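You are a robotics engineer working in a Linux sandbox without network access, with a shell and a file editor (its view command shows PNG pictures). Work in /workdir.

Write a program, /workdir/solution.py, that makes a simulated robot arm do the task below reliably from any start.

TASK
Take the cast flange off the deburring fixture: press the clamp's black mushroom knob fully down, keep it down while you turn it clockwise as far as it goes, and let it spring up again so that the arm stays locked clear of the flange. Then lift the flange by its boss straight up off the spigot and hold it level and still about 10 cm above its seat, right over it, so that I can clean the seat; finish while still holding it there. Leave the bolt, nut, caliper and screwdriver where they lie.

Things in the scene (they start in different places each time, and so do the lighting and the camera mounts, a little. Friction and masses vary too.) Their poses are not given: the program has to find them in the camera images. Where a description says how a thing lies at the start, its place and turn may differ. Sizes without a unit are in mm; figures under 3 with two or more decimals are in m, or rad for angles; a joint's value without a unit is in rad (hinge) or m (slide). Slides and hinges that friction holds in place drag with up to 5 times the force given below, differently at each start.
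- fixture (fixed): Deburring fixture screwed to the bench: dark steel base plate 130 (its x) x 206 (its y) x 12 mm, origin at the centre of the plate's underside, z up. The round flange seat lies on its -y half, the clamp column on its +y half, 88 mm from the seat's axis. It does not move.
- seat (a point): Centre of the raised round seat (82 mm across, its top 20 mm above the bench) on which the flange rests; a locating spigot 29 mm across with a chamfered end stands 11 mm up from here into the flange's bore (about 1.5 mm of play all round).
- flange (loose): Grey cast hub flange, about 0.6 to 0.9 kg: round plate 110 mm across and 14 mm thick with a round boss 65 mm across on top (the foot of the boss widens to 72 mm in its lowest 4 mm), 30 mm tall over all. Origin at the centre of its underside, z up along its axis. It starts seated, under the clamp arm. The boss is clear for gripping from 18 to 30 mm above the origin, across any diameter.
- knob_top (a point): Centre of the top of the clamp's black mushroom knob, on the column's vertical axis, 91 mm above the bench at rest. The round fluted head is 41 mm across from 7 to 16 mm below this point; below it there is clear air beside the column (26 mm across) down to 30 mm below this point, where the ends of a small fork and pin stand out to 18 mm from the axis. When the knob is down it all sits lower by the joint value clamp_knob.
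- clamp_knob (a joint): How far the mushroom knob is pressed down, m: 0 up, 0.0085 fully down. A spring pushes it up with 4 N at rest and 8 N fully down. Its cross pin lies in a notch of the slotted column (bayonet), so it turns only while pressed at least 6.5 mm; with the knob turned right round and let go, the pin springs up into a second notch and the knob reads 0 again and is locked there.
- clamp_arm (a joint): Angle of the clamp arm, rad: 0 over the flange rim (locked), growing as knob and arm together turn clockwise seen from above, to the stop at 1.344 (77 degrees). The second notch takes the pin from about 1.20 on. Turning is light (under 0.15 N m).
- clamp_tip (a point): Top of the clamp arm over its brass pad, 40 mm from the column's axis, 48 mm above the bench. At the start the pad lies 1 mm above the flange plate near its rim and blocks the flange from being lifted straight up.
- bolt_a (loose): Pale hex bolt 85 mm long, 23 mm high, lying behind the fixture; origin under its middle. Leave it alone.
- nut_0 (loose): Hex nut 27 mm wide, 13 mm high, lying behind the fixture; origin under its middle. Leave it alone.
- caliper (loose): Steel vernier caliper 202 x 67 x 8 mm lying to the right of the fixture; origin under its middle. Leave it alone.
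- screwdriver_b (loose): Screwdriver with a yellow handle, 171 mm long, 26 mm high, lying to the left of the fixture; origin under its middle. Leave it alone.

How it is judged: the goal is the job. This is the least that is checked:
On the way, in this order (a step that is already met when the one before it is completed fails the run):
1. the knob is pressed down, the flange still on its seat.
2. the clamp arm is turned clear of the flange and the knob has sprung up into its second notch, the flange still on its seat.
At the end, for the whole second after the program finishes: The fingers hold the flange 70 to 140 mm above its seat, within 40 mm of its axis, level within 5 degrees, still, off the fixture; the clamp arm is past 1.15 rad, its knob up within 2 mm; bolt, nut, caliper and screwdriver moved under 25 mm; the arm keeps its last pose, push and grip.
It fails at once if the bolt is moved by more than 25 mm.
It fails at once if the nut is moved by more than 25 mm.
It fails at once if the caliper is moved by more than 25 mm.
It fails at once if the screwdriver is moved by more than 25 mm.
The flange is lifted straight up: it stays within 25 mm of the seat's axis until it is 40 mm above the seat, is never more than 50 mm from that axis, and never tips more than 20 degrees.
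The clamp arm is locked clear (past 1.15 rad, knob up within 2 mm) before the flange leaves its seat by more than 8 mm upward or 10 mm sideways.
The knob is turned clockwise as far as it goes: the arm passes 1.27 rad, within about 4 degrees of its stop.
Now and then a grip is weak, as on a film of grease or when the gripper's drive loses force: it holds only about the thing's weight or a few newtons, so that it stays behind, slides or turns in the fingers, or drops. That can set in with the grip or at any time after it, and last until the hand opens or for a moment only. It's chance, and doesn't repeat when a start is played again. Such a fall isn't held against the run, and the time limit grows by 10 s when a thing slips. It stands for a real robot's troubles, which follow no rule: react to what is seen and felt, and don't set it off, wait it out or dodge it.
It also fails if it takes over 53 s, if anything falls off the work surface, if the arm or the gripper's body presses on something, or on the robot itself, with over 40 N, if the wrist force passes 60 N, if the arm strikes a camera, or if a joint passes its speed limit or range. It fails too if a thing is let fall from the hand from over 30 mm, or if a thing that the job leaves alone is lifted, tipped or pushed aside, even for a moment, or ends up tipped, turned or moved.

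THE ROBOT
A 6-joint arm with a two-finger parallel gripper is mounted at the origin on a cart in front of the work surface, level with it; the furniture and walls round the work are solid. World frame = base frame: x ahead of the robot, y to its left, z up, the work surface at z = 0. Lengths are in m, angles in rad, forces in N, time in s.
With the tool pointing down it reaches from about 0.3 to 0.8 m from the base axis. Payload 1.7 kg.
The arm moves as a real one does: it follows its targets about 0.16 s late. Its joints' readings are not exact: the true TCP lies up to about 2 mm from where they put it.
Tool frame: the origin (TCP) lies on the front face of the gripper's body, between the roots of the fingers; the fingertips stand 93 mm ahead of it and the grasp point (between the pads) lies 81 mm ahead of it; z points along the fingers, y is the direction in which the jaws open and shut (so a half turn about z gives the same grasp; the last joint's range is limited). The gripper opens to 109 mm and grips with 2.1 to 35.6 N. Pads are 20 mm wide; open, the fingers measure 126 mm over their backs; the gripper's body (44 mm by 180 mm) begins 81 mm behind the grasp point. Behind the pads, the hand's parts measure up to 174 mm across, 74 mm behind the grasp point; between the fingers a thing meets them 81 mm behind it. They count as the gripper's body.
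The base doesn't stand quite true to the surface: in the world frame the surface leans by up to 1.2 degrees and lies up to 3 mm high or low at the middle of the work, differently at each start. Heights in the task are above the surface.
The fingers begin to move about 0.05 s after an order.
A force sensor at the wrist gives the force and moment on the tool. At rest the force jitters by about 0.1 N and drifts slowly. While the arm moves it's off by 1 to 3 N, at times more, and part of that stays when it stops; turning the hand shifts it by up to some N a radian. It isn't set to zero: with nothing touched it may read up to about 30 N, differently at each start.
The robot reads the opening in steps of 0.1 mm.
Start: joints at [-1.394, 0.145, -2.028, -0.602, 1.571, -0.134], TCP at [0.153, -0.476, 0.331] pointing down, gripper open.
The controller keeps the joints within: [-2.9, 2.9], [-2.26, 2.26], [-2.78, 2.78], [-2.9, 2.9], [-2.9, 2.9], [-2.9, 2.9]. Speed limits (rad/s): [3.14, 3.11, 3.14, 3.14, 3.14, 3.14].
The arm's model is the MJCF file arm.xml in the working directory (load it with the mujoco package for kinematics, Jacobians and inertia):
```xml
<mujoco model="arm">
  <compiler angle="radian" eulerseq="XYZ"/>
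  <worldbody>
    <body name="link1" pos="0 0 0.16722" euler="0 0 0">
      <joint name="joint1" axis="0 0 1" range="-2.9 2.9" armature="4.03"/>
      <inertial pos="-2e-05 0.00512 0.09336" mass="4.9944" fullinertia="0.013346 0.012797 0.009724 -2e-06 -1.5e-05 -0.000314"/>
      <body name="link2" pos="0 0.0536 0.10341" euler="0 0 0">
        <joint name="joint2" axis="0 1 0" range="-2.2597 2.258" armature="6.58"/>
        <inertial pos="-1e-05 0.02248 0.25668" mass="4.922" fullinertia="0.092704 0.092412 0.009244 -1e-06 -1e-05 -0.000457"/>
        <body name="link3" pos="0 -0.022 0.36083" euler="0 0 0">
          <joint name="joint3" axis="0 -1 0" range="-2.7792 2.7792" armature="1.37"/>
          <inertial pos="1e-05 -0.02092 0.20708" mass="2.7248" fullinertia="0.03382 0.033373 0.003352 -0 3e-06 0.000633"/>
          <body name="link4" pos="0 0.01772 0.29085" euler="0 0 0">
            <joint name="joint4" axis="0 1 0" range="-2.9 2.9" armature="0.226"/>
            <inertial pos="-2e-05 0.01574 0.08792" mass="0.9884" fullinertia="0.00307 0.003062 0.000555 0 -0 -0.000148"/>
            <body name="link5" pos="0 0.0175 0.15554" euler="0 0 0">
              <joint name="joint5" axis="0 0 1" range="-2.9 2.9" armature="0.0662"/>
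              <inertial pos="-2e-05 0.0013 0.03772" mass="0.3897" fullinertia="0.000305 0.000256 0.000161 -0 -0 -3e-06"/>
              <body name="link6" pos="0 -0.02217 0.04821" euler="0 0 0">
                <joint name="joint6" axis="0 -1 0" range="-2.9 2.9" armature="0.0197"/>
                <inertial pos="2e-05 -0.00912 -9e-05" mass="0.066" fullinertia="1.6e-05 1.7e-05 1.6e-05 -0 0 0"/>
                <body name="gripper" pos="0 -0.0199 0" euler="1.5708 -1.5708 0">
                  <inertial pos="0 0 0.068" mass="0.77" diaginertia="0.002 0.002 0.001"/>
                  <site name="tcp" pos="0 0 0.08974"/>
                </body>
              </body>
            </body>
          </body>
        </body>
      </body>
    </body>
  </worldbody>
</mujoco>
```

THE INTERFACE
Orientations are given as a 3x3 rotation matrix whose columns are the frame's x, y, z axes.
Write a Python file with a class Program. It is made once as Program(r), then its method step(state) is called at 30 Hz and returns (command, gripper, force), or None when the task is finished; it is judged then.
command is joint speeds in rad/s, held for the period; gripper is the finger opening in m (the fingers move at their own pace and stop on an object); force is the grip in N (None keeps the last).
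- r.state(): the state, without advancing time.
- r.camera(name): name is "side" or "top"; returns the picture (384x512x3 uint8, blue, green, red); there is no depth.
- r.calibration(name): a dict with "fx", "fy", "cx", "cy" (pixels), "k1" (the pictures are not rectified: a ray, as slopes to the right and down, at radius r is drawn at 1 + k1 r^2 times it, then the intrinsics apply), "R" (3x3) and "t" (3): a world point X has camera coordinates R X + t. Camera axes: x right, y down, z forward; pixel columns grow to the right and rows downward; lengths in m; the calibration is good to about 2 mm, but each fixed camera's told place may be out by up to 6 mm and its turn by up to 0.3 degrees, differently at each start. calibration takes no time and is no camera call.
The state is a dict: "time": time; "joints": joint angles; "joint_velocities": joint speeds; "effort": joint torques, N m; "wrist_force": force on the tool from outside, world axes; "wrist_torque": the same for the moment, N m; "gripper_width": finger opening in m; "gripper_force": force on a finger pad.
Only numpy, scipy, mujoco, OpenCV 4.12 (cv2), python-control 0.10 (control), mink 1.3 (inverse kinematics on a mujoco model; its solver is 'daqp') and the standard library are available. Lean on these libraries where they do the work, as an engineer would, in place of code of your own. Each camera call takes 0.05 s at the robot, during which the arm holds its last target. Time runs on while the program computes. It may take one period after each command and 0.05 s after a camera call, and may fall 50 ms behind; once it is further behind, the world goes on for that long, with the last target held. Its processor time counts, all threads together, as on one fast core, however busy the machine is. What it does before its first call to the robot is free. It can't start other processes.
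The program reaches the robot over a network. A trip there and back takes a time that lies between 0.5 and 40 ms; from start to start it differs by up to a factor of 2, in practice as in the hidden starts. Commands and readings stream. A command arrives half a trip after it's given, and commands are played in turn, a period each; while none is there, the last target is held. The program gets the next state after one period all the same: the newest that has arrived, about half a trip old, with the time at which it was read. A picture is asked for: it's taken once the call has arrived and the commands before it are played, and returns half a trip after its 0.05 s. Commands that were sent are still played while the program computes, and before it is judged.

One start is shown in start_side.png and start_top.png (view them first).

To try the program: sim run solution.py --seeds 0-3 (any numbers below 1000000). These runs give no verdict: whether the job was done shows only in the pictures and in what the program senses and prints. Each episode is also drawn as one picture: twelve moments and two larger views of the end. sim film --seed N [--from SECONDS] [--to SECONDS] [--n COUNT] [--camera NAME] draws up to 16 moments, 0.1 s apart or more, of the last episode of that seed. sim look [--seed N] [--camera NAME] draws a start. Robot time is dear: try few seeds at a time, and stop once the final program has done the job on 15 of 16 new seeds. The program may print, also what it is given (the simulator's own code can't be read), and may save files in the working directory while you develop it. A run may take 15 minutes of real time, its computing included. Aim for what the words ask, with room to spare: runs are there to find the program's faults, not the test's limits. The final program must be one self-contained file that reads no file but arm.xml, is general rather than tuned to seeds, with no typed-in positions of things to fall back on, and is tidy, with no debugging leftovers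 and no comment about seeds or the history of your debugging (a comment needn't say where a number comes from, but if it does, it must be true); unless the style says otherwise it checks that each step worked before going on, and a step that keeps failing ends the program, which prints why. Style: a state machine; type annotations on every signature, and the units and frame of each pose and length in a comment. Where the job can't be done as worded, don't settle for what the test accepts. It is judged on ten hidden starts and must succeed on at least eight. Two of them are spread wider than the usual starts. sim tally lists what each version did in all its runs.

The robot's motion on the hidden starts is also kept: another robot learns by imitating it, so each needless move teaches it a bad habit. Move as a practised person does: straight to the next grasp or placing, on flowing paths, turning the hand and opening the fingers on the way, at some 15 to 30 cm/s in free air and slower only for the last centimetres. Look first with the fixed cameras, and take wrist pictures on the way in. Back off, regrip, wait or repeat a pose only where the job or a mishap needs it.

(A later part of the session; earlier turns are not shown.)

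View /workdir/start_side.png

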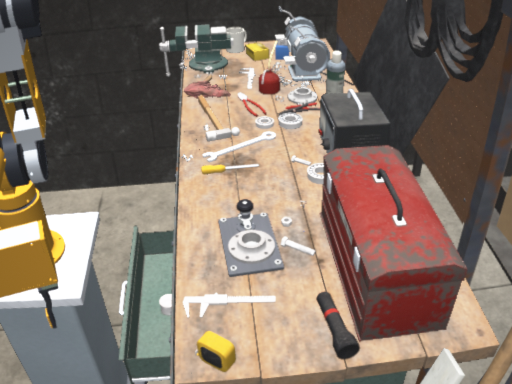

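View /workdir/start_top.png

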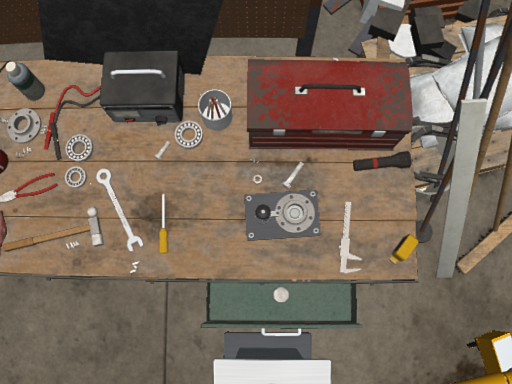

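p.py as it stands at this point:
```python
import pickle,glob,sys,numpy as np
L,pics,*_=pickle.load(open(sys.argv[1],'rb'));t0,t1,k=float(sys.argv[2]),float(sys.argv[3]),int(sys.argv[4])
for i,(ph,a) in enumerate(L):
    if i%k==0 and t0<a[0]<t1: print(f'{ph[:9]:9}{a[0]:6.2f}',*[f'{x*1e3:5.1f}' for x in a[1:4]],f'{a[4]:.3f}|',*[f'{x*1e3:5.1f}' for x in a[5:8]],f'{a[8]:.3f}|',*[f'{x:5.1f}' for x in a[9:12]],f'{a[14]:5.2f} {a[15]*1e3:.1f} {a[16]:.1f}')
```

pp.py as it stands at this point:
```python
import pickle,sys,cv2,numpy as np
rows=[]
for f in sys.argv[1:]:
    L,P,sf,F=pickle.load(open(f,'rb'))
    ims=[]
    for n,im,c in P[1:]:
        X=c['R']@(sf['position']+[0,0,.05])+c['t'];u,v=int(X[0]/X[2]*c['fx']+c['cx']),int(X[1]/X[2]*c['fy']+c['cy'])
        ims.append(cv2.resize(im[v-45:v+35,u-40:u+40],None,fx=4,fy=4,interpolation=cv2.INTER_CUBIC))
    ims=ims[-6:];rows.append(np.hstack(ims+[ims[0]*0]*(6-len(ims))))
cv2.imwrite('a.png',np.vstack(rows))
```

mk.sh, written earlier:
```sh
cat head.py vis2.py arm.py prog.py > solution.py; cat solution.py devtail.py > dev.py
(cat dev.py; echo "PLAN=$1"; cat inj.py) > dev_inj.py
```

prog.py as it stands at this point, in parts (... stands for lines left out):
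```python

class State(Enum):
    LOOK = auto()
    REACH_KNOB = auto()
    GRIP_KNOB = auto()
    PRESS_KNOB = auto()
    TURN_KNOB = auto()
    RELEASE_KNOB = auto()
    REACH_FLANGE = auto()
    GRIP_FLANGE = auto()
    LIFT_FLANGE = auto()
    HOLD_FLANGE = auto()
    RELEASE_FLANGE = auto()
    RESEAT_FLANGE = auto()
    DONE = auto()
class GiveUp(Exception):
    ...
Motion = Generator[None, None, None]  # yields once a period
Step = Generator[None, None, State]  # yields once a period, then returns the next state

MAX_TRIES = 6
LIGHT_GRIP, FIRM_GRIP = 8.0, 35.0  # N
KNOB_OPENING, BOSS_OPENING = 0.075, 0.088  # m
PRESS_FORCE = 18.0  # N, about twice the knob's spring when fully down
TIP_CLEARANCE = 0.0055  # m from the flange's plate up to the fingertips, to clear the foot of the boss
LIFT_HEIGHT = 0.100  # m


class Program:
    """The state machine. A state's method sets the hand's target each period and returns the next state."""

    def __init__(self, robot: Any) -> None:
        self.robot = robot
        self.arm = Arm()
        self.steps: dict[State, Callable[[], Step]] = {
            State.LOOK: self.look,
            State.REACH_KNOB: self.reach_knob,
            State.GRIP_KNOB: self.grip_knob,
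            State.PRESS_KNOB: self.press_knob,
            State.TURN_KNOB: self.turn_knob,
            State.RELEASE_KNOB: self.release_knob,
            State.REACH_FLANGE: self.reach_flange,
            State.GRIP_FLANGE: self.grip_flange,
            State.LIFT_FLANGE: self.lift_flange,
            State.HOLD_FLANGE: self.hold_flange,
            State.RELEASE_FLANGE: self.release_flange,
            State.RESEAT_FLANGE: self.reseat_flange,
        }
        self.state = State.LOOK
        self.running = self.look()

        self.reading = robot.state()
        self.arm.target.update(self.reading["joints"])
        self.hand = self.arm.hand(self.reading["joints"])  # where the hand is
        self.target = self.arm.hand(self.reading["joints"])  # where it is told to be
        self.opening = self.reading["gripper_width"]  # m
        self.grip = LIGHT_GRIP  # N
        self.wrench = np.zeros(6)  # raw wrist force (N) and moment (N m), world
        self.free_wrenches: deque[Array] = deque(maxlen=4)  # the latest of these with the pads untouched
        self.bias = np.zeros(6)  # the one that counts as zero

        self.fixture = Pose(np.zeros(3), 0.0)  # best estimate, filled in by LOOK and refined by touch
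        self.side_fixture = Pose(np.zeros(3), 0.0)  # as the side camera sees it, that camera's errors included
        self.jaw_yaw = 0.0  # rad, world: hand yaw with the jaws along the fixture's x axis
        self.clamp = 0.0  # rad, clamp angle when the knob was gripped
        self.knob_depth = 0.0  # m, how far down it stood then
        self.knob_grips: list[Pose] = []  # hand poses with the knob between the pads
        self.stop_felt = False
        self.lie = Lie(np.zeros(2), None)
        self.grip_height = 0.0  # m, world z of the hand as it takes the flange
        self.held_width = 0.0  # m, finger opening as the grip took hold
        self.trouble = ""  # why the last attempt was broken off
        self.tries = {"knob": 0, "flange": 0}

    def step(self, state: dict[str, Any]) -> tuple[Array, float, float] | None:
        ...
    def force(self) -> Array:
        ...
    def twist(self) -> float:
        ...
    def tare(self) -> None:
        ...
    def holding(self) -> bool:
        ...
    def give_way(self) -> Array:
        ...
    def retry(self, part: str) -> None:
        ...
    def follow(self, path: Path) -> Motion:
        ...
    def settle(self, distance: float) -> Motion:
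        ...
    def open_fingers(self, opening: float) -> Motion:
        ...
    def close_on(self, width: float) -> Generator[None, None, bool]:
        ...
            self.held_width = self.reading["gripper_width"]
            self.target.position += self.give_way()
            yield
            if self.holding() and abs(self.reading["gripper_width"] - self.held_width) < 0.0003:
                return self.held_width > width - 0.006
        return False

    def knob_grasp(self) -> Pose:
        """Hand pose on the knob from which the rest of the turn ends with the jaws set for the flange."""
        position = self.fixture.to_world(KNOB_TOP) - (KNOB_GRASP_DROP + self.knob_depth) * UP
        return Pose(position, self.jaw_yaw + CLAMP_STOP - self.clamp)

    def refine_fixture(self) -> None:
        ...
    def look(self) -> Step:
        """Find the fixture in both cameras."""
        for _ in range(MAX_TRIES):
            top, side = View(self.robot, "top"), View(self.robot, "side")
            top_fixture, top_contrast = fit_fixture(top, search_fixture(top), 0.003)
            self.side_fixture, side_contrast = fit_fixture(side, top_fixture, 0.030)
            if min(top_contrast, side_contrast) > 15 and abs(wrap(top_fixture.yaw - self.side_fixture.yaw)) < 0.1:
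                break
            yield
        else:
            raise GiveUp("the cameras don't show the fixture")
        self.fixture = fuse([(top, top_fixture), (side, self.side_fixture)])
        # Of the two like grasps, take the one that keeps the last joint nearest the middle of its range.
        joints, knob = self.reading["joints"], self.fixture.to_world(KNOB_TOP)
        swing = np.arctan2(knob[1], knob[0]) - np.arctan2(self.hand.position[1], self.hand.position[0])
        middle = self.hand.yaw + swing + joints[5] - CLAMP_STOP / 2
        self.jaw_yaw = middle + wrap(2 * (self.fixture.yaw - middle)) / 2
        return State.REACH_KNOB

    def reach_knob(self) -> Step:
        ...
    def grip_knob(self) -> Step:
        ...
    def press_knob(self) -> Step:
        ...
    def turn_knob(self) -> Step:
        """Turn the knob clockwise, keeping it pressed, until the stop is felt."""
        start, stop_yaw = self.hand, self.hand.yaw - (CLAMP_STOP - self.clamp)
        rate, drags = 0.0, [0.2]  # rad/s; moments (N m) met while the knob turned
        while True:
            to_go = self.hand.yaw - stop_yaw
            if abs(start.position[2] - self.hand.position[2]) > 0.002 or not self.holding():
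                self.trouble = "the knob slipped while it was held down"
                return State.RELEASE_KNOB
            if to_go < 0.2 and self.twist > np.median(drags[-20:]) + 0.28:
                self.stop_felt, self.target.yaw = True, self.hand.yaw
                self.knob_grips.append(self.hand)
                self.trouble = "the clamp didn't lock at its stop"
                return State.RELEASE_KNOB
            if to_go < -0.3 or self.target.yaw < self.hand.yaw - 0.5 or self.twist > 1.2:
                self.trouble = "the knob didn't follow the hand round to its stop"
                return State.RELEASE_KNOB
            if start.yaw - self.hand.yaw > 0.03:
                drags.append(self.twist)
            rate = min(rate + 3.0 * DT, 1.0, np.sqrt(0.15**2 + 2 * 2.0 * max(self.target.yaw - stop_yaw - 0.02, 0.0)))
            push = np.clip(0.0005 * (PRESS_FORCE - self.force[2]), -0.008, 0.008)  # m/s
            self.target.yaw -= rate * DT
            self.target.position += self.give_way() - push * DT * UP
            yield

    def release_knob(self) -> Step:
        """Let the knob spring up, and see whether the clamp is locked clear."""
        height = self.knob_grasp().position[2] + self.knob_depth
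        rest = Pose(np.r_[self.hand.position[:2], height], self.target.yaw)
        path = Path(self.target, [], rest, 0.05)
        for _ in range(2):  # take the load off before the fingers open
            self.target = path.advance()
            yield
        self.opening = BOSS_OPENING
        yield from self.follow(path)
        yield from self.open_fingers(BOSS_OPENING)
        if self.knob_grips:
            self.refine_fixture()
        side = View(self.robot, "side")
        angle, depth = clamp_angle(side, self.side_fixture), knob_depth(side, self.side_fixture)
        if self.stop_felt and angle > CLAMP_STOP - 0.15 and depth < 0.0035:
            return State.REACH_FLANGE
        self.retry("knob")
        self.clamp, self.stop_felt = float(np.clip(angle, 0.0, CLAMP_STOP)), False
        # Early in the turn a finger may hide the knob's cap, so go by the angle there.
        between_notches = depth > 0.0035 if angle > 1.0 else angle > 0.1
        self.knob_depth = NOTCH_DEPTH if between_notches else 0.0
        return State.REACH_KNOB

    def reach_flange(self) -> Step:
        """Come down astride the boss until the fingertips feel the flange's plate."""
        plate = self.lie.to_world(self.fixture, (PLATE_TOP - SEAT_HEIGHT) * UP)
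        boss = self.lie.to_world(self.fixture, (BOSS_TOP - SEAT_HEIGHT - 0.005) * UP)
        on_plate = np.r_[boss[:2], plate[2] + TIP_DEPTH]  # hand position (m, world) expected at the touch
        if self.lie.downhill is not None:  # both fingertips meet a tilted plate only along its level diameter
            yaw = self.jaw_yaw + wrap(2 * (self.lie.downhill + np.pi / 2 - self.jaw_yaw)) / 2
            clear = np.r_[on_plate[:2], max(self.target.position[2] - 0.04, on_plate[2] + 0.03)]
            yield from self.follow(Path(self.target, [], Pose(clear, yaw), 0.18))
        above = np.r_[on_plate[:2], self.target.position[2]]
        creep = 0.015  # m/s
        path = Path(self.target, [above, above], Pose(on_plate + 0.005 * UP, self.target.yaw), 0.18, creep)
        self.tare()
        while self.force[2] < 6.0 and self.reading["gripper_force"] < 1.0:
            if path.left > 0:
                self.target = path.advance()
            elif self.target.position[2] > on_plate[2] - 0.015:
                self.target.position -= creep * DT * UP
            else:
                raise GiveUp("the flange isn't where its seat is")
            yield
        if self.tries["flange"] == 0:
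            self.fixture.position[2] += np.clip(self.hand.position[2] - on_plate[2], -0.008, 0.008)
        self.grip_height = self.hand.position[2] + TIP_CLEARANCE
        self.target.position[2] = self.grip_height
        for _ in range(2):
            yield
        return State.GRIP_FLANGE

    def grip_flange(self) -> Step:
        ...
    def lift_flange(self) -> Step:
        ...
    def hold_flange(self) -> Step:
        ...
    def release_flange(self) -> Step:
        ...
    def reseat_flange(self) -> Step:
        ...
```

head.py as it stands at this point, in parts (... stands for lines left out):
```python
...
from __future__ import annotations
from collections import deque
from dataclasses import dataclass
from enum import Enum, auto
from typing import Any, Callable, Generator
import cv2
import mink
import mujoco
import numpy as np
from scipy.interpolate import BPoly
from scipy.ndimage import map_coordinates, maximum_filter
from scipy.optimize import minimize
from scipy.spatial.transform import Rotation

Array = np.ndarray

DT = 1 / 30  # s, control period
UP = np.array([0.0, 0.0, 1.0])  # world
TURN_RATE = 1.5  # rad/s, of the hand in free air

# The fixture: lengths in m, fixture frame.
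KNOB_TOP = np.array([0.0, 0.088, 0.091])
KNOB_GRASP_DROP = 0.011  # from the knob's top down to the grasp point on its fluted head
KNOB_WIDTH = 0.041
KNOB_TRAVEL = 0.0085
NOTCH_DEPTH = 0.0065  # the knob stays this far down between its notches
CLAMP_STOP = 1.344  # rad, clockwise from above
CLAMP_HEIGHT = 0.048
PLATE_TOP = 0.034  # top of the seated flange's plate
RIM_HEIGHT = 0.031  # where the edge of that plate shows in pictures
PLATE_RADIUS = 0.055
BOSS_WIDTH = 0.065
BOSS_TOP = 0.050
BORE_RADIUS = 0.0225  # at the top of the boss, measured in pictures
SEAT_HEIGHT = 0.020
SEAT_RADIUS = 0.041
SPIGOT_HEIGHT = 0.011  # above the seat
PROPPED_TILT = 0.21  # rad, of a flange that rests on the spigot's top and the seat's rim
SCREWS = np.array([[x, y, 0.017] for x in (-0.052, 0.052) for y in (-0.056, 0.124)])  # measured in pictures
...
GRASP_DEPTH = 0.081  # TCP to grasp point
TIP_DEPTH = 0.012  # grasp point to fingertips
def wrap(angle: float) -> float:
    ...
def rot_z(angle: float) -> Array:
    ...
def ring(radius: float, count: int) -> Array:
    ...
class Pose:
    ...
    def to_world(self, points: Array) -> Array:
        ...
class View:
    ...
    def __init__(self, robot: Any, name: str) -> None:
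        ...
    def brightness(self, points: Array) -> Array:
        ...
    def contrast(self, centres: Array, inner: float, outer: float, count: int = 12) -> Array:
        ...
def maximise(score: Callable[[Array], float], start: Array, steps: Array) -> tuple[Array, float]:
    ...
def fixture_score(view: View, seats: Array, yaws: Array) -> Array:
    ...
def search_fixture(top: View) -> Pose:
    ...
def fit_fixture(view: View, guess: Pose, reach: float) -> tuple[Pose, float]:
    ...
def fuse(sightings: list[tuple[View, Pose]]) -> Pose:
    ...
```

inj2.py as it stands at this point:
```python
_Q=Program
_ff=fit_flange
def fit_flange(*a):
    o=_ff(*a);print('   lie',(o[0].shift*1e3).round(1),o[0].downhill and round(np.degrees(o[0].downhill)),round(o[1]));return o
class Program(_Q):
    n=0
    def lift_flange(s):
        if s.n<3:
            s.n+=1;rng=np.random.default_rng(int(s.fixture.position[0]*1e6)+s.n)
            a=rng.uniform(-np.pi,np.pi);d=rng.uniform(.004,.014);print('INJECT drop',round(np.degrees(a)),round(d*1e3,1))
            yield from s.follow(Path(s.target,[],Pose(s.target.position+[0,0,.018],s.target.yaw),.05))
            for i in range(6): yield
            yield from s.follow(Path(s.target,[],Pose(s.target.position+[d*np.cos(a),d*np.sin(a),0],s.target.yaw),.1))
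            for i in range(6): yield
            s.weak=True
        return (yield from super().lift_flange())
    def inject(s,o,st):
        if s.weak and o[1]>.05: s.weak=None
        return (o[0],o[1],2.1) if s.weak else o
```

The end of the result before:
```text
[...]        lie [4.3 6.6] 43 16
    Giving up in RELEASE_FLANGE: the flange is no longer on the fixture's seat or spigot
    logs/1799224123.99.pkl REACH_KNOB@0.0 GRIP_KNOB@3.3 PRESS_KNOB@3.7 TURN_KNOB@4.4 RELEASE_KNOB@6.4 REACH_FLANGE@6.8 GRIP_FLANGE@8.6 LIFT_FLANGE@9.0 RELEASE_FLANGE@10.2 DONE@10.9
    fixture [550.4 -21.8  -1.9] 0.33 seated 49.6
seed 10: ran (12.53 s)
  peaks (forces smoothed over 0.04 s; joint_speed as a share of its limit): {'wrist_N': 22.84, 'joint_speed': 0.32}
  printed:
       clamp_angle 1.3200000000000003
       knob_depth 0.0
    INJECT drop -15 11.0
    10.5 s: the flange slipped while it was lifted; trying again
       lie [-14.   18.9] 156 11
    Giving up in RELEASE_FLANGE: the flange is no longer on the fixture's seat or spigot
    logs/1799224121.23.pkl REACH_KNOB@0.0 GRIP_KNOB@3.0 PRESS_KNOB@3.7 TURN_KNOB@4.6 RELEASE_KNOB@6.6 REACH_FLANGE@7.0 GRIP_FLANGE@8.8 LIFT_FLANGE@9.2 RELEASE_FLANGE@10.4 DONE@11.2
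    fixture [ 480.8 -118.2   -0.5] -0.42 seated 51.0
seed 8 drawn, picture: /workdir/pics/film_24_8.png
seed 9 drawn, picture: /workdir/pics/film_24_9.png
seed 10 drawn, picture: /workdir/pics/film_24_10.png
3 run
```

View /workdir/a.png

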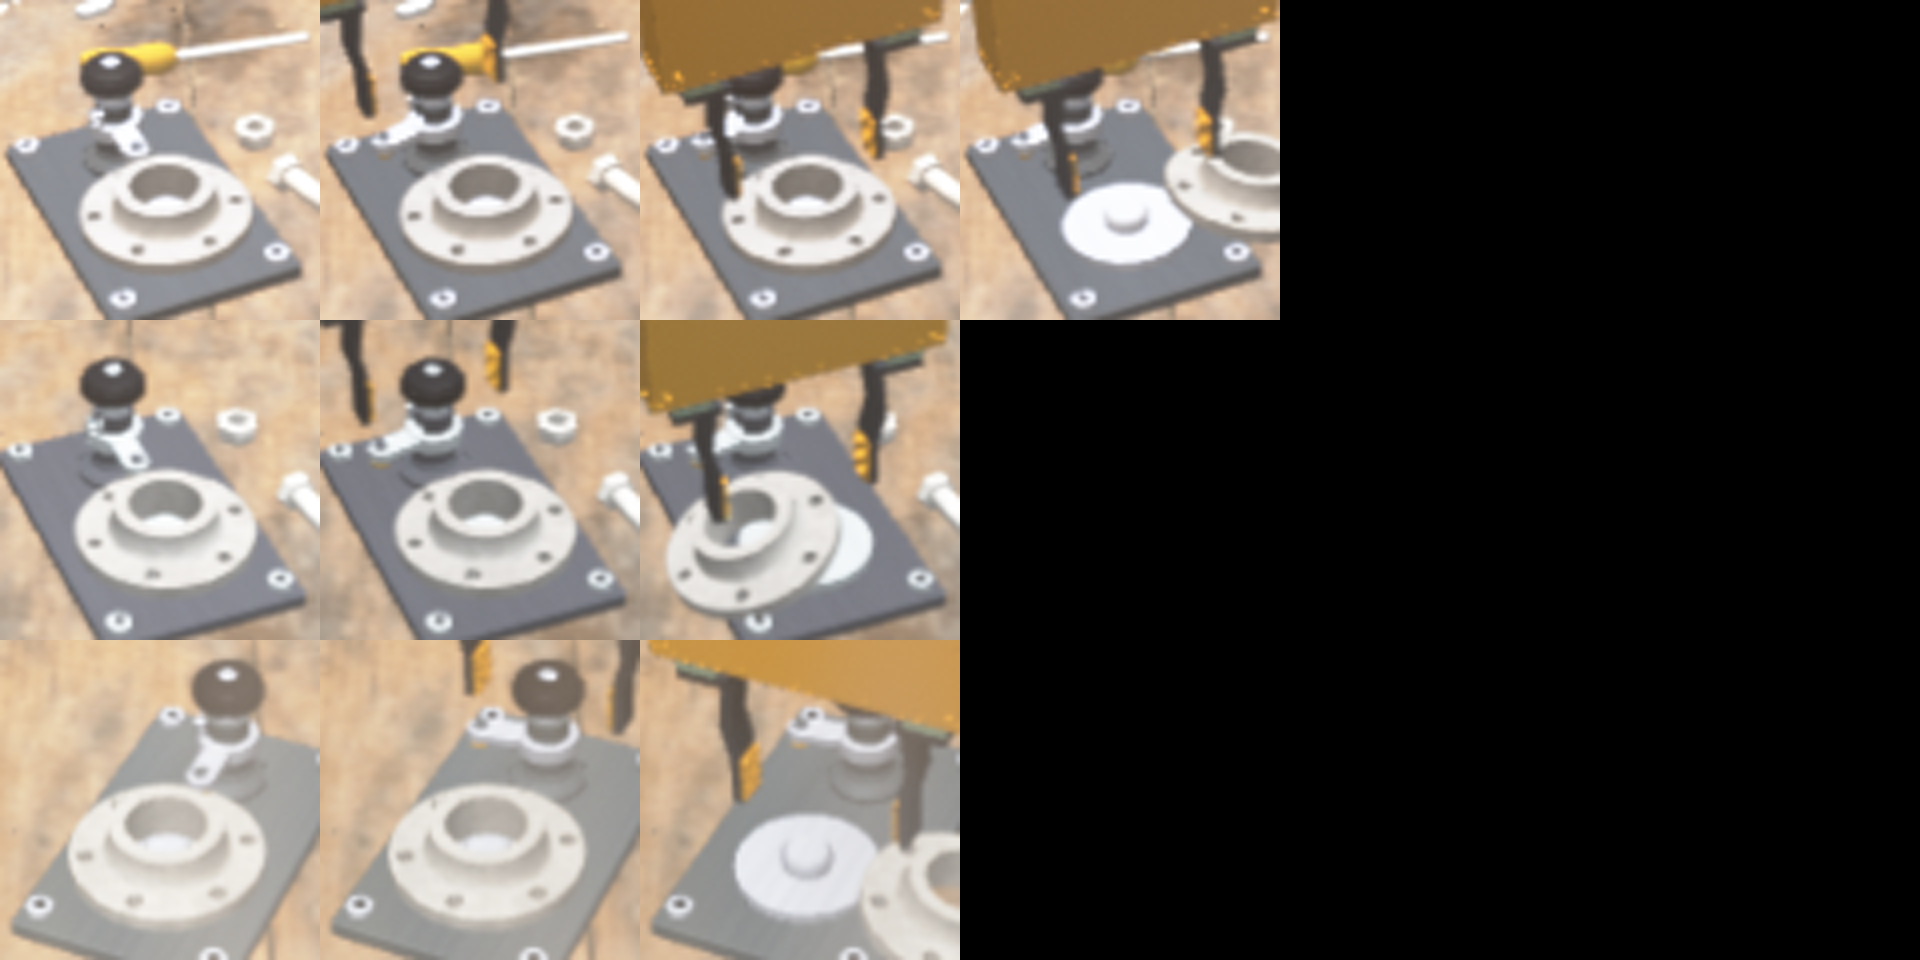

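```bash
cd /workdir; cat >> devtail.py <<'E'
_ff0=fit_flange
def fit_flange(*a):
    o=_ff0(*a);print('   LIE',o);return o
E
sh mk.sh "[]"; sim run dev.py --seeds 11-22 > o.txt; grep -v -e drawn -e printed -e knob_depth o.txt | sed 's/_KNOB/K/g;s/_FLANGE/F/g;s/peaks.*limit)//'
```

```text
seed 11: ran (13.21 s, 0.09 s of it while the program computed)
  : {'wrist_N': 23.21, 'joint_speed': 0.31}
       clamp_angle 1.3800000000000001
    logs/1799224189.83.pkl REACHK@0.0 GRIPK@3.8 PRESSK@4.5 TURNK@5.2 RELEASEK@7.2 REACHF@7.7 GRIPF@9.7 LIFTF@10.1 HOLDF@11.3 DONE@11.9
    fixture [564.3  75.9  -5.5] -0.56 seated 46.0
seed 12: ran (13.16 s, 0.08 s of it while the program computed)
  : {'wrist_N': 21.25, 'joint_speed': 0.31}
       clamp_angle 1.2600000000000002
    logs/1799224187.21.pkl REACHK@0.0 GRIPK@3.8 PRESSK@4.3 TURNK@5.4 RELEASEK@7.4 REACHF@7.8 GRIPF@9.6 LIFTF@10.0 HOLDF@11.2 DONE@11.8
    fixture [577.   92.1  -1.3] -0.38 seated 50.2
seed 13: ran (12.62 s, 0.07 s of it while the program computed)
  : {'wrist_N': 26.53, 'joint_speed': 0.31}
       clamp_angle 1.3800000000000001
    logs/1799224188.12.pkl REACHK@0.0 GRIPK@3.6 PRESSK@4.3 TURNK@5.0 RELEASEK@6.9 REACHF@7.4 GRIPF@9.1 LIFTF@9.4 HOLDF@10.7 DONE@11.3
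    fixture [493.9  49.5  -0.9] -0.29 seated 50.6
seed 14: ran (12.43 s, 0.08 s of it while the program computed)
  : {'wrist_N': 21.4, 'joint_speed': 0.31}
       clamp_angle 1.3000000000000003
    logs/1799224185.68.pkl REACHK@0.0 GRIPK@3.4 PRESSK@3.8 TURNK@4.8 RELEASEK@6.8 REACHF@7.2 GRIPF@8.9 LIFTF@9.3 HOLDF@10.5 DONE@11.1
    fixture [572.3  -8.6  -2.1] 0.44 seated 49.4
seed 15: ran (14.37 s, 0.08 s of it while the program computed)
  : {'wrist_N': 24.95, 'joint_speed': 0.33}
       clamp_angle 1.3400000000000003
    logs/1799224221.58.pkl REACHK@0.0 GRIPK@5.2 PRESSK@5.6 TURNK@6.5 RELEASEK@8.5 REACHF@8.9 GRIPF@10.9 LIFTF@11.2 HOLDF@12.4 DONE@13.1
    fixture [479.8  75.6  -4.9] -0.54 seated 46.6
seed 16: ran (12.52 s, 0.07 s of it while the program computed)
  : {'wrist_N': 28.12, 'joint_speed': 0.31}
       clamp_angle 1.3000000000000003
    logs/1799224217.86.pkl REACHK@0.0 GRIPK@3.5 PRESSK@4.2 TURNK@4.9 RELEASEK@6.9 REACHF@7.3 GRIPF@9.0 LIFTF@9.4 HOLDF@10.6 DONE@11.2
    fixture [518.6  15.9   0.6] -0.18 seated 52.1
seed 17: ran (12.27 s, 0.08 s of it while the program computed)
  : {'wrist_N': 26.4, 'joint_speed': 0.32}
       clamp_angle 1.3200000000000003
    logs/1799224220.35.pkl REACHK@0.0 GRIPK@3.1 PRESSK@3.6 TURNK@4.5 RELEASEK@6.5 REACHF@6.9 GRIPF@8.8 LIFTF@9.1 HOLDF@10.3 DONE@10.9
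    fixture [ 490.5 -103.6   -4.4] -0.16 seated 47.1
seed 18: ran (12.75 s, 0.07 s of it while the program computed)
  : {'wrist_N': 21.46, 'joint_speed': 0.31}
       clamp_angle 1.3000000000000003
    logs/1799224225.58.pkl REACHK@0.0 GRIPK@3.6 PRESSK@4.4 TURNK@5.0 RELEASEK@6.9 REACHF@7.4 GRIPF@9.2 LIFTF@9.6 HOLDF@10.8 DONE@11.4
    fixture [526.9  45.7  -1. ] -0.5 seated 50.5
seed 19: ran (12.73 s)
  : {'wrist_N': 22.6, 'joint_speed': 0.31}
       clamp_angle 1.3200000000000003
    logs/1799224250.43.pkl REACHK@0.0 GRIPK@3.4 PRESSK@4.1 TURNK@4.8 RELEASEK@6.8 REACHF@7.3 GRIPF@9.2 LIFTF@9.5 HOLDF@10.8 DONE@11.4
    fixture [527.  -42.7  -3.9] -0.52 seated 47.6
seed 20: ran (21.35 s)
  : {'wrist_N': 29.39, 'joint_speed': 0.31}
       clamp_angle 1.1800000000000002
    7.4 s: the clamp didn't lock at its stop; trying again
       clamp_angle 1.1800000000000002
    10.0 s: the clamp didn't lock at its stop; trying again
       clamp_angle 1.1800000000000002
    12.6 s: the clamp didn't lock at its stop; trying again
       clamp_angle 1.1800000000000002
    15.0 s: the clamp didn't lock at its stop; trying again
       clamp_angle 1.1800000000000002
    17.5 s: the clamp didn't lock at its stop; trying again
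       clamp_angle 1.1800000000000002
    Giving up in RELEASEK: 6 attempts on the knob failed; in the last, the clamp didn't lock at its stop
    logs/1799224265.13.pkl REACHK@0.0 GRIPK@3.5 PRESSK@4.3 TURNK@4.9 RELEASEK@6.9 REACHK@7.4 GRIPK@7.7 PRESSK@8.1 TURNK@9.3 RELEASEK@9.6 REACHK@10.0 GRIPK@10.3 PRESSK@10.7 TURNK@11.9 RELEASEK@12.1 REACHK@12.6 GRIPK@12.8 PRESSK@13.2 TURNK@14.4 RELEASEK@14.6 REACHK@15.0 GRIPK@15.2 PRESSK@15.6 TURNK@16.8 RELEASEK@17.0 REACHK@17.5 GRIPK@17.7 PRESSK@18.1 TURNK@19.3 RELEASEK@19.5 DONE@20.0
    fixture [474.6  77.8  -1. ] 0.03 seated 0.0
seed 21: ran (12.59 s, 0.07 s of it while the program computed)
  : {'wrist_N': 21.34, 'joint_speed': 0.31}
       clamp_angle 1.3400000000000003
    logs/1799224253.04.pkl REACHK@0.0 GRIPK@3.6 PRESSK@4.0 TURNK@5.0 RELEASEK@7.0 REACHF@7.5 GRIPF@9.1 LIFTF@9.4 HOLDF@10.7 DONE@11.3
    fixture [547.3  16.5   0.8] -0.5 seated 52.3
seed 22: ran (12.81 s, 0.08 s of it while the program computed)
  : {'wrist_N': 26.68, 'joint_speed': 0.31}
       clamp_angle 1.3000000000000003
    logs/1799224258.44.pkl REACHK@0.0 GRIPK@3.5 PRESSK@4.1 TURNK@4.8 RELEASEK@6.8 REACHF@7.2 GRIPF@9.2 LIFTF@9.6 HOLDF@10.9 DONE@11.5
    fixture [541.6   9.3  -3.1] 0.18 seated 48.4
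12 run
```

```bash
cd /workdir; cat > v7.py <<'E'
exec(open('head.py').read()+open('vis2.py').read())
import pickle,glob,sys,time
class R:
    def __init__(s,im,c):s.im,s.c=im,c
    def camera(s,n):return s.im
    def calibration(s,n):return s.c
T=[]
for f in sorted(glob.glob('logs/*'))[-14:]:
    L,P,sf,F=pickle.load(open(f,'rb'));F=Pose(**sf);n,im,c=P[2];v=View(R(im,c),'')
    g=np.stack(np.meshgrid(np.linspace(-.08,.04,380),np.linspace(.15,.04,350)),-1);g=np.dstack([g,g[...,0]*0+.048])
    o=cv2.cvtColor(v.brightness(F.to_world(g)).astype('u1'),8)
    px=lambda x,y:(int((x+.08)/.12*380),int((.15-y)/.11*350))
    a=clamp_angle(v,F)
    cv2.line(o,px(0,.088),px(-.04*np.sin(1.344),.088-.04*np.cos(1.344)),(0,0,255));cv2.putText(o,f'{a:.2f}',(5,20),0,.7,(0,255,0),2);T.append(o)
    q=np.array([l[1][17:] for l in L]);print(f,round(a,2),'yaw',round(L[0][1][4],2),round(L[-1][1][4],2),'q6',q[:,5].min().round(2),q[:,5].max().round(2),q[0,5].round(2))
T+=[T[0]*0]
cv2.imwrite('a.png',np.vstack([np.hstack(T[i:i+5]) for i in(0,5,10)]))
E
python v7.py; python p.py logs/1799224221.58.pkl 0 6 12
```

View /workdir/a.png

```text
logs/1799224123.99.pkl 1.26 yaw -2.83 -2.82 q6 -0.33 1.25 -0.13
logs/1799224135.51.pkl 1.3 yaw -2.83 -2.81 q6 -0.22 1.45 -0.13
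logs/1799224185.68.pkl 1.3 yaw -2.83 -2.71 q6 -0.41 1.16 -0.13
logs/1799224187.21.pkl 1.26 yaw -2.83 -3.53 q6 -0.13 2.14 -0.13
logs/1799224188.12.pkl 1.38 yaw -2.83 -3.42 q6 -0.13 1.99 -0.13
logs/1799224189.83.pkl 1.38 yaw -2.83 -3.71 q6 -0.13 2.29 -0.13
logs/1799224217.86.pkl 1.3 yaw -2.83 -3.33 q6 -0.13 1.83 -0.13
logs/1799224220.35.pkl 1.32 yaw -2.83 -3.31 q6 -0.13 1.59 -0.13
logs/1799224221.58.pkl 1.34 yaw -2.83 -0.55 q6 -2.38 -0.12 -0.13
logs/1799224225.58.pkl 1.3 yaw -2.83 -3.62 q6 -0.13 2.17 -0.13
logs/1799224250.43.pkl 1.32 yaw -2.83 -3.67 q6 -0.13 2.05 -0.13
logs/1799224253.04.pkl 1.34 yaw -2.83 -3.65 q6 -0.13 2.13 -0.13
logs/1799224258.44.pkl 1.3 yaw -2.83 -2.97 q6 -0.16 1.46 -0.13
logs/1799224265.13.pkl 1.18 yaw -2.83 -2.96 q6 -0.13 1.75 -0.13
REACH_KNO  0.62 180.2 -429.7 245.6 -2.760| 162.7 -459.6 249.2 -2.819|  -3.5  -2.3   6.3 -0.11 75.5 0.0
REACH_KNO  1.02 216.5 -369.0 240.7 -2.476| 198.6 -400.3 245.0 -2.641|  -3.1  -3.1   5.8 -0.11 75.0 0.0
REACH_KNO  1.42 252.7 -308.2 235.7 -2.031| 234.9 -339.6 240.0 -2.272|  -3.3  -2.8   4.7 -0.07 75.0 0.0
REACH_KNO  1.82 288.9 -247.5 230.6 -1.481| 271.2 -278.8 235.0 -1.769|  -3.0  -3.0   5.6 -0.04 75.0 0.0
REACH_KNO  2.22 325.2 -186.7 225.3 -0.886| 307.5 -218.1 229.9 -1.192|  -3.6  -2.8   6.1  0.04 75.0 0.0
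REACH_KNO  2.62 361.4 -126.0 219.6 -0.303| 344.0 -157.4 226.8 -0.597|  -4.3  -2.8   6.3  0.11 75.0 0.0
REACH_KNO  3.02 397.5 -65.4 213.2 0.209| 377.7 -95.5 218.0 -0.044|  -3.0  -3.2   6.7  0.13 75.0 0.0
REACH_KNO  3.42 433.7  -4.8 205.3 0.592| 413.7 -35.2 211.2 0.410|  -3.0  -2.9   6.2  0.13 75.0 0.0
REACH_KNO  3.82 469.6  55.4 194.5 0.787| 449.6  25.0 202.6 0.706|  -3.8  -2.4   5.6  0.12 75.0 0.0
REACH_KNO  4.22 504.3 113.7 174.6 0.801| 485.3  84.5 189.1 0.799|  -3.6  -2.8   5.6  0.10 75.0 0.0
REACH_KNO  4.62 525.4 148.9 121.2 0.801| 517.1 136.9 156.8 0.803|  -2.8  -2.9   6.6  0.10 75.0 0.0
REACH_KNO  5.02 526.3 150.4  81.2 0.801| 527.8 150.9 100.6 0.802|  -2.2  -3.0   6.6  0.10 75.0 0.0
GRIP_KNOB  5.42 526.3 150.4  79.1 0.801| 527.2 150.9  81.2 0.801|  -0.1   0.0   0.1  0.01 55.4 0.0
PRESS_KNO  5.82 525.3 149.4  73.9 0.801| 526.3 150.0  79.7 0.801|  -4.6  -6.2   4.0 -0.06 38.9 35.0
```

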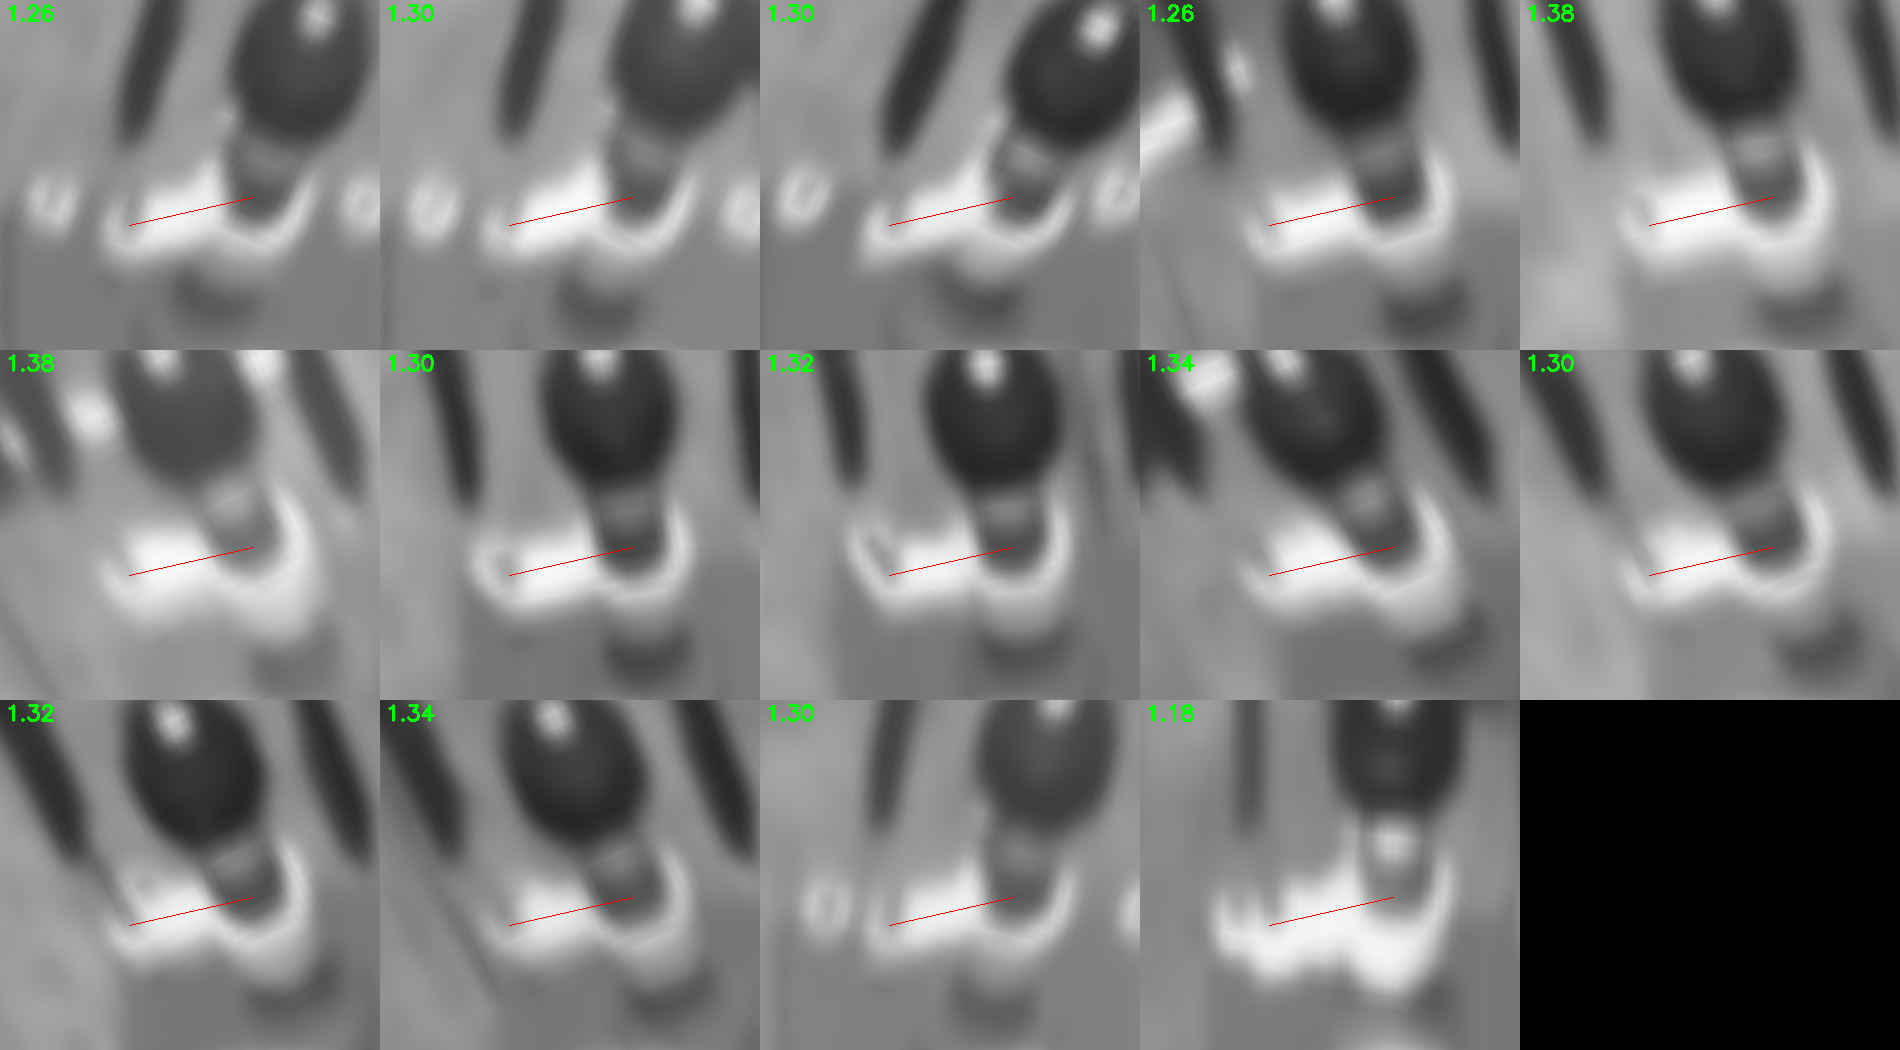

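```bash
cd /workdir; python - <<'E'
import pickle,glob,numpy as np
for f in sorted(glob.glob('logs/*'))[-14:]:
    L=pickle.load(open(f,'rb'))[0];T=[];
    for n,a in L:
        if n=='TURN_KNOB':T.append(a)
        elif T: T.append(a);break
    T=np.array(T);P=np.array([a for n,a in L if n=='PRESS_KNOB' and a[0]<T[0,0]])
    print('turn',round(T[0,8]-T[-1,8],3),'drag',np.percentile(T[10:-3,14],[0,50,100]).round(2),'Fz',T[:,11].min().round(1),T[:,11].max().round(1),'dz',((T[:,7]-T[0,7])*1e3).min().round(1),((T[:,7]-T[0,7])*1e3).max().round(1),'press',round((P[0,7]-T[0,7])*1e3,1),'w',T[:,15].min().round(4),T[:,15].max().round(4),'W',L[-1][1][11].round(1),L[-1][1][15].round(4))
p=open('prog.py').read()
def rep(a,b):
    global p
    assert p.count(a)==1,a
    p=p.replace(a,b)
def between(a,b,new):
    global p
    i=p.index(a);j=p.index(b,i) if b else len(p);p=p[:i]+new+p[j:]
between("        # Of the two like grasps","        return State.REACH_KNOB",'''        knob = self.fixture.to_world(KNOB_TOP)
        self.jaw_yaw = self.handy_yaw(self.fixture.yaw + CLAMP_STOP, knob, CLAMP_STOP) - CLAMP_STOP
''')
rep("    def knob_grasp",'''    def handy_yaw(self, heading: float, position: Array, turn: float = 0.0) -> float:
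        """Hand yaw (rad) that sets the jaws along `heading` (rad, world) at `position` (m, world).

        Of the like grasps it is the one that turns the last joint least and leaves it `turn` (rad) clockwise.
        """
        swing = np.arctan2(position[1], position[0]) - np.arctan2(self.hand.position[1], self.hand.position[0])
        neutral = self.hand.yaw + swing  # yaw there if the last joint stays as it is
        changes = wrap(2 * (heading - neutral)) / 2 + np.array([0.0, -np.pi, np.pi])
        joint = self.reading["joints"][5] - changes
        return neutral + min(changes[(joint > -WRIST_RANGE) & (joint + turn < WRIST_RANGE)], key=abs)

    def knob_grasp''')
rep("LIFT_HEIGHT = 0.100  # m\n","LIFT_HEIGHT = 0.100  # m\nWRIST_RANGE = 2.55  # rad each way that plans may use of the last joint\n")
rep("yaw = self.jaw_yaw + wrap(2 * (self.lie.downhill + np.pi / 2 - self.jaw_yaw)) / 2","yaw = self.handy_yaw(self.lie.downhill + np.pi / 2, on_plate)")
rep("        if self.stop_felt and angle > CLAMP_STOP - 0.15 and depth < 0.0035:\n","""        # The knob rises only in a notch, so a rough angle tells which. Early in the turn a finger may hide it.
        between_notches = depth > NOTCH_DEPTH / 2 if angle > 0.9 else angle > 0.1
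        if self.stop_felt and angle > 0.9 and not between_notches:
""")
rep("""        # Early in the turn a finger may hide the knob's cap, so go by the angle there.
        between_notches = depth > 0.0035 if angle > 1.0 else angle > 0.1
""","")
rep("        rate, drags =","""        doubt = 0.06 if self.tries["knob"] == 0 else 0.3  # rad; after a slip the angle is known only from a picture
        rate, drags =""")
rep("to_go < 0.2 and","to_go < doubt and")
open('prog.py','w').write(p)
E
sed -i 's/^TURN_RATE = 1.5/TURN_RATE = 1.8/' head.py
sed -i 's/a=rng.uniform(-np.pi,np.pi);d=rng.uniform(.004,.014)/a=s.fixture.yaw+1.57+rng.uniform(-.4,.4);d=rng.uniform(.005,.009)/; s/s.n<3/s.n<2/' inj2.py; sh mk.sh "[]";  sim run dev_inj2.py --seeds 20,5,15 | tee o.txt;  python pp.py $(grep -o 'logs/[0-9.]*pkl' o.txt)
```

View /workdir/a.png

```text
turn 1.352 drag [0.06 0.15 0.17] Fz 10.9 21.7 dz -0.2 0.1 press 8.7 w 0.0389 0.0389 W 0.1 0.088
turn 1.352 drag [0.19 0.21 0.23] Fz 6.8 21.9 dz -0.2 0.2 press 8.7 w 0.0389 0.0389 W -0.2 0.088
turn 1.351 drag [0.22 0.32 0.43] Fz 10.4 19.0 dz -0.1 0.0 press 8.7 w 0.0389 0.0389 W -7.4 0.0631
turn 1.353 drag [0.08 0.26 0.34] Fz 7.6 21.8 dz -0.1 0.1 press 7.7 w 0.0389 0.0389 W -5.8 0.0635
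turn 1.339 drag [0.13 0.64 1.09] Fz 14.3 27.4 dz -0.5 0.0 press 7.2 w 0.0389 0.0389 W -7.8 0.0629
turn 1.353 drag [0.02 0.09 0.17] Fz 7.2 18.5 dz -0.1 0.2 press 8.7 w 0.0389 0.0389 W -7.0 0.0636
turn 1.35 drag [-0.17 -0.03  0.14] Fz 12.6 26.3 dz -0.2 0.0 press 8.7 w 0.0389 0.0389 W -6.4 0.0636
turn 1.353 drag [-0.64 -0.24  0.12] Fz 7.4 22.7 dz -0.4 0.3 press 8.7 w 0.0389 0.0389 W -8.4 0.0634
turn 1.353 drag [0.05 0.09 0.12] Fz 14.4 25.8 dz -0.4 0.0 press 7.7 w 0.0389 0.0389 W -7.7 0.0636
turn 1.331 drag [-0.51 -0.21  0.04] Fz 7.0 18.8 dz -0.3 0.3 press 6.1 w 0.0389 0.0389 W -8.5 0.0633
turn 1.352 drag [-0.18 -0.05  0.09] Fz 9.1 19.1 dz -0.4 0.1 press 6.4 w 0.0389 0.0389 W -7.9 0.0631
turn 1.352 drag [0.21 0.35 0.38] Fz 15.1 20.5 dz -0.1 0.0 press 7.6 w 0.0389 0.0389 W -6.5 0.0634
turn 1.351 drag [-0.23 -0.15  0.09] Fz 7.4 23.0 dz -0.1 0.2 press 8.7 w 0.0389 0.0389 W -7.9 0.0637
turn 1.348 drag [-0.18  0.    0.15] Fz 7.5 22.5 dz -0.1 0.1 press 8.7 w 0.0389 0.0389 W -0.2 0.0779
seed 20: stopped at 10.95 s: the force at the wrist passed 60 N (10.95 s)
  peaks (forces smoothed over 0.04 s; joint_speed as a share of its limit): {'wrist_N': 64.55, 'joint_speed': 0.31}
  printed:
       clamp_angle 1.1800000000000002
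       knob_depth -0.002
    INJECT drop 75 8.8
    10.9 s: the flange slipped while it was lifted; trying again
seed 5: ran (19.28 s)
  peaks (forces smoothed over 0.04 s; joint_speed as a share of its limit): {'wrist_N': 21.72, 'joint_speed': 0.31}
  printed:
       clamp_angle 1.3400000000000003
       knob_depth -0.0005
    INJECT drop 92 9.0
    10.6 s: the flange slipped while it was lifted; trying again
       LIE (Lie(shift=array([-0.00141044, -0.00048426]), downhill=None), np.float64(76.92248821258545))
       lie [-1.4 -0.5] None 77
    INJECT drop 82 5.2
    14.0 s: the flange slipped while it was lifted; trying again
       LIE (Lie(shift=array([-0.00087   , -0.00089386]), downhill=None), np.float64(75.02602577209473))
       lie [-0.9 -0.9] None 75
    logs/1799224368.51.pkl REACH_KNOB@0.0 GRIP_KNOB@3.3 PRESS_KNOB@3.7 TURN_KNOB@4.5 RELEASE_KNOB@6.5 REACH_FLANGE@6.9 GRIP_FLANGE@8.9 LIFT_FLANGE@9.3 RELEASE_FLANGE@10.5 REACH_FLANGE@11.2 GRIP_FLANGE@12.4 LIFT_FLANGE@12.7 RELEASE_FLANGE@13.9 REACH_FLANGE@14.6 GRIP_FLANGE@15.8 LIFT_FLANGE@16.1 HOLD_FLANGE@17.4 DONE@18.0
    fixture [540.3 -42.5  -5.1] -0.26 seated 46.5
seed 15: ran (19.69 s)
  peaks (forces smoothed over 0.04 s; joint_speed as a share of its limit): {'wrist_N': 25.82, 'joint_speed': 0.31}
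  printed:
       clamp_angle 1.3400000000000003
       knob_depth -0.0005
    INJECT drop 80 6.7
    10.9 s: the flange slipped while it was lifted; trying again
       LIE (Lie(shift=array([0.00130999, 0.00219956]), downhill=None), np.float64(64.53895568847656))
       lie [1.3 2.2] None 65
    INJECT drop 72 7.3
    14.3 s: the flange slipped while it was lifted; trying again
       LIE (Lie(shift=array([-0.000257  ,  0.00273112]), downhill=None), np.float64(65.88040828704834))
       lie [-0.3  2.7] None 66
    logs/1799224371.90.pkl REACH_KNOB@0.0 GRIP_KNOB@3.5 PRESS_KNOB@4.0 TURN_KNOB@4.8 RELEASE_KNOB@6.9 REACH_FLANGE@7.3 GRIP_FLANGE@9.2 LIFT_FLANGE@9.6 RELEASE_FLANGE@10.8 REACH_FLANGE@11.6 GRIP_FLANGE@12.7 LIFT_FLANGE@13.0 RELEASE_FLANGE@14.2 REACH_FLANGE@15.0 GRIP_FLANGE@16.2 LIFT_FLANGE@16.5 HOLD_FLANGE@17.8 DONE@18.4
    fixture [479.8  75.6  -4.9] -0.54 seated 46.4
seed 5 drawn, picture: /workdir/pics/film_39_5.png
seed 15 drawn, picture: /workdir/pics/film_39_15.png
seed 20 drawn, picture: /workdir/pics/film_39_20.png
3 run
```

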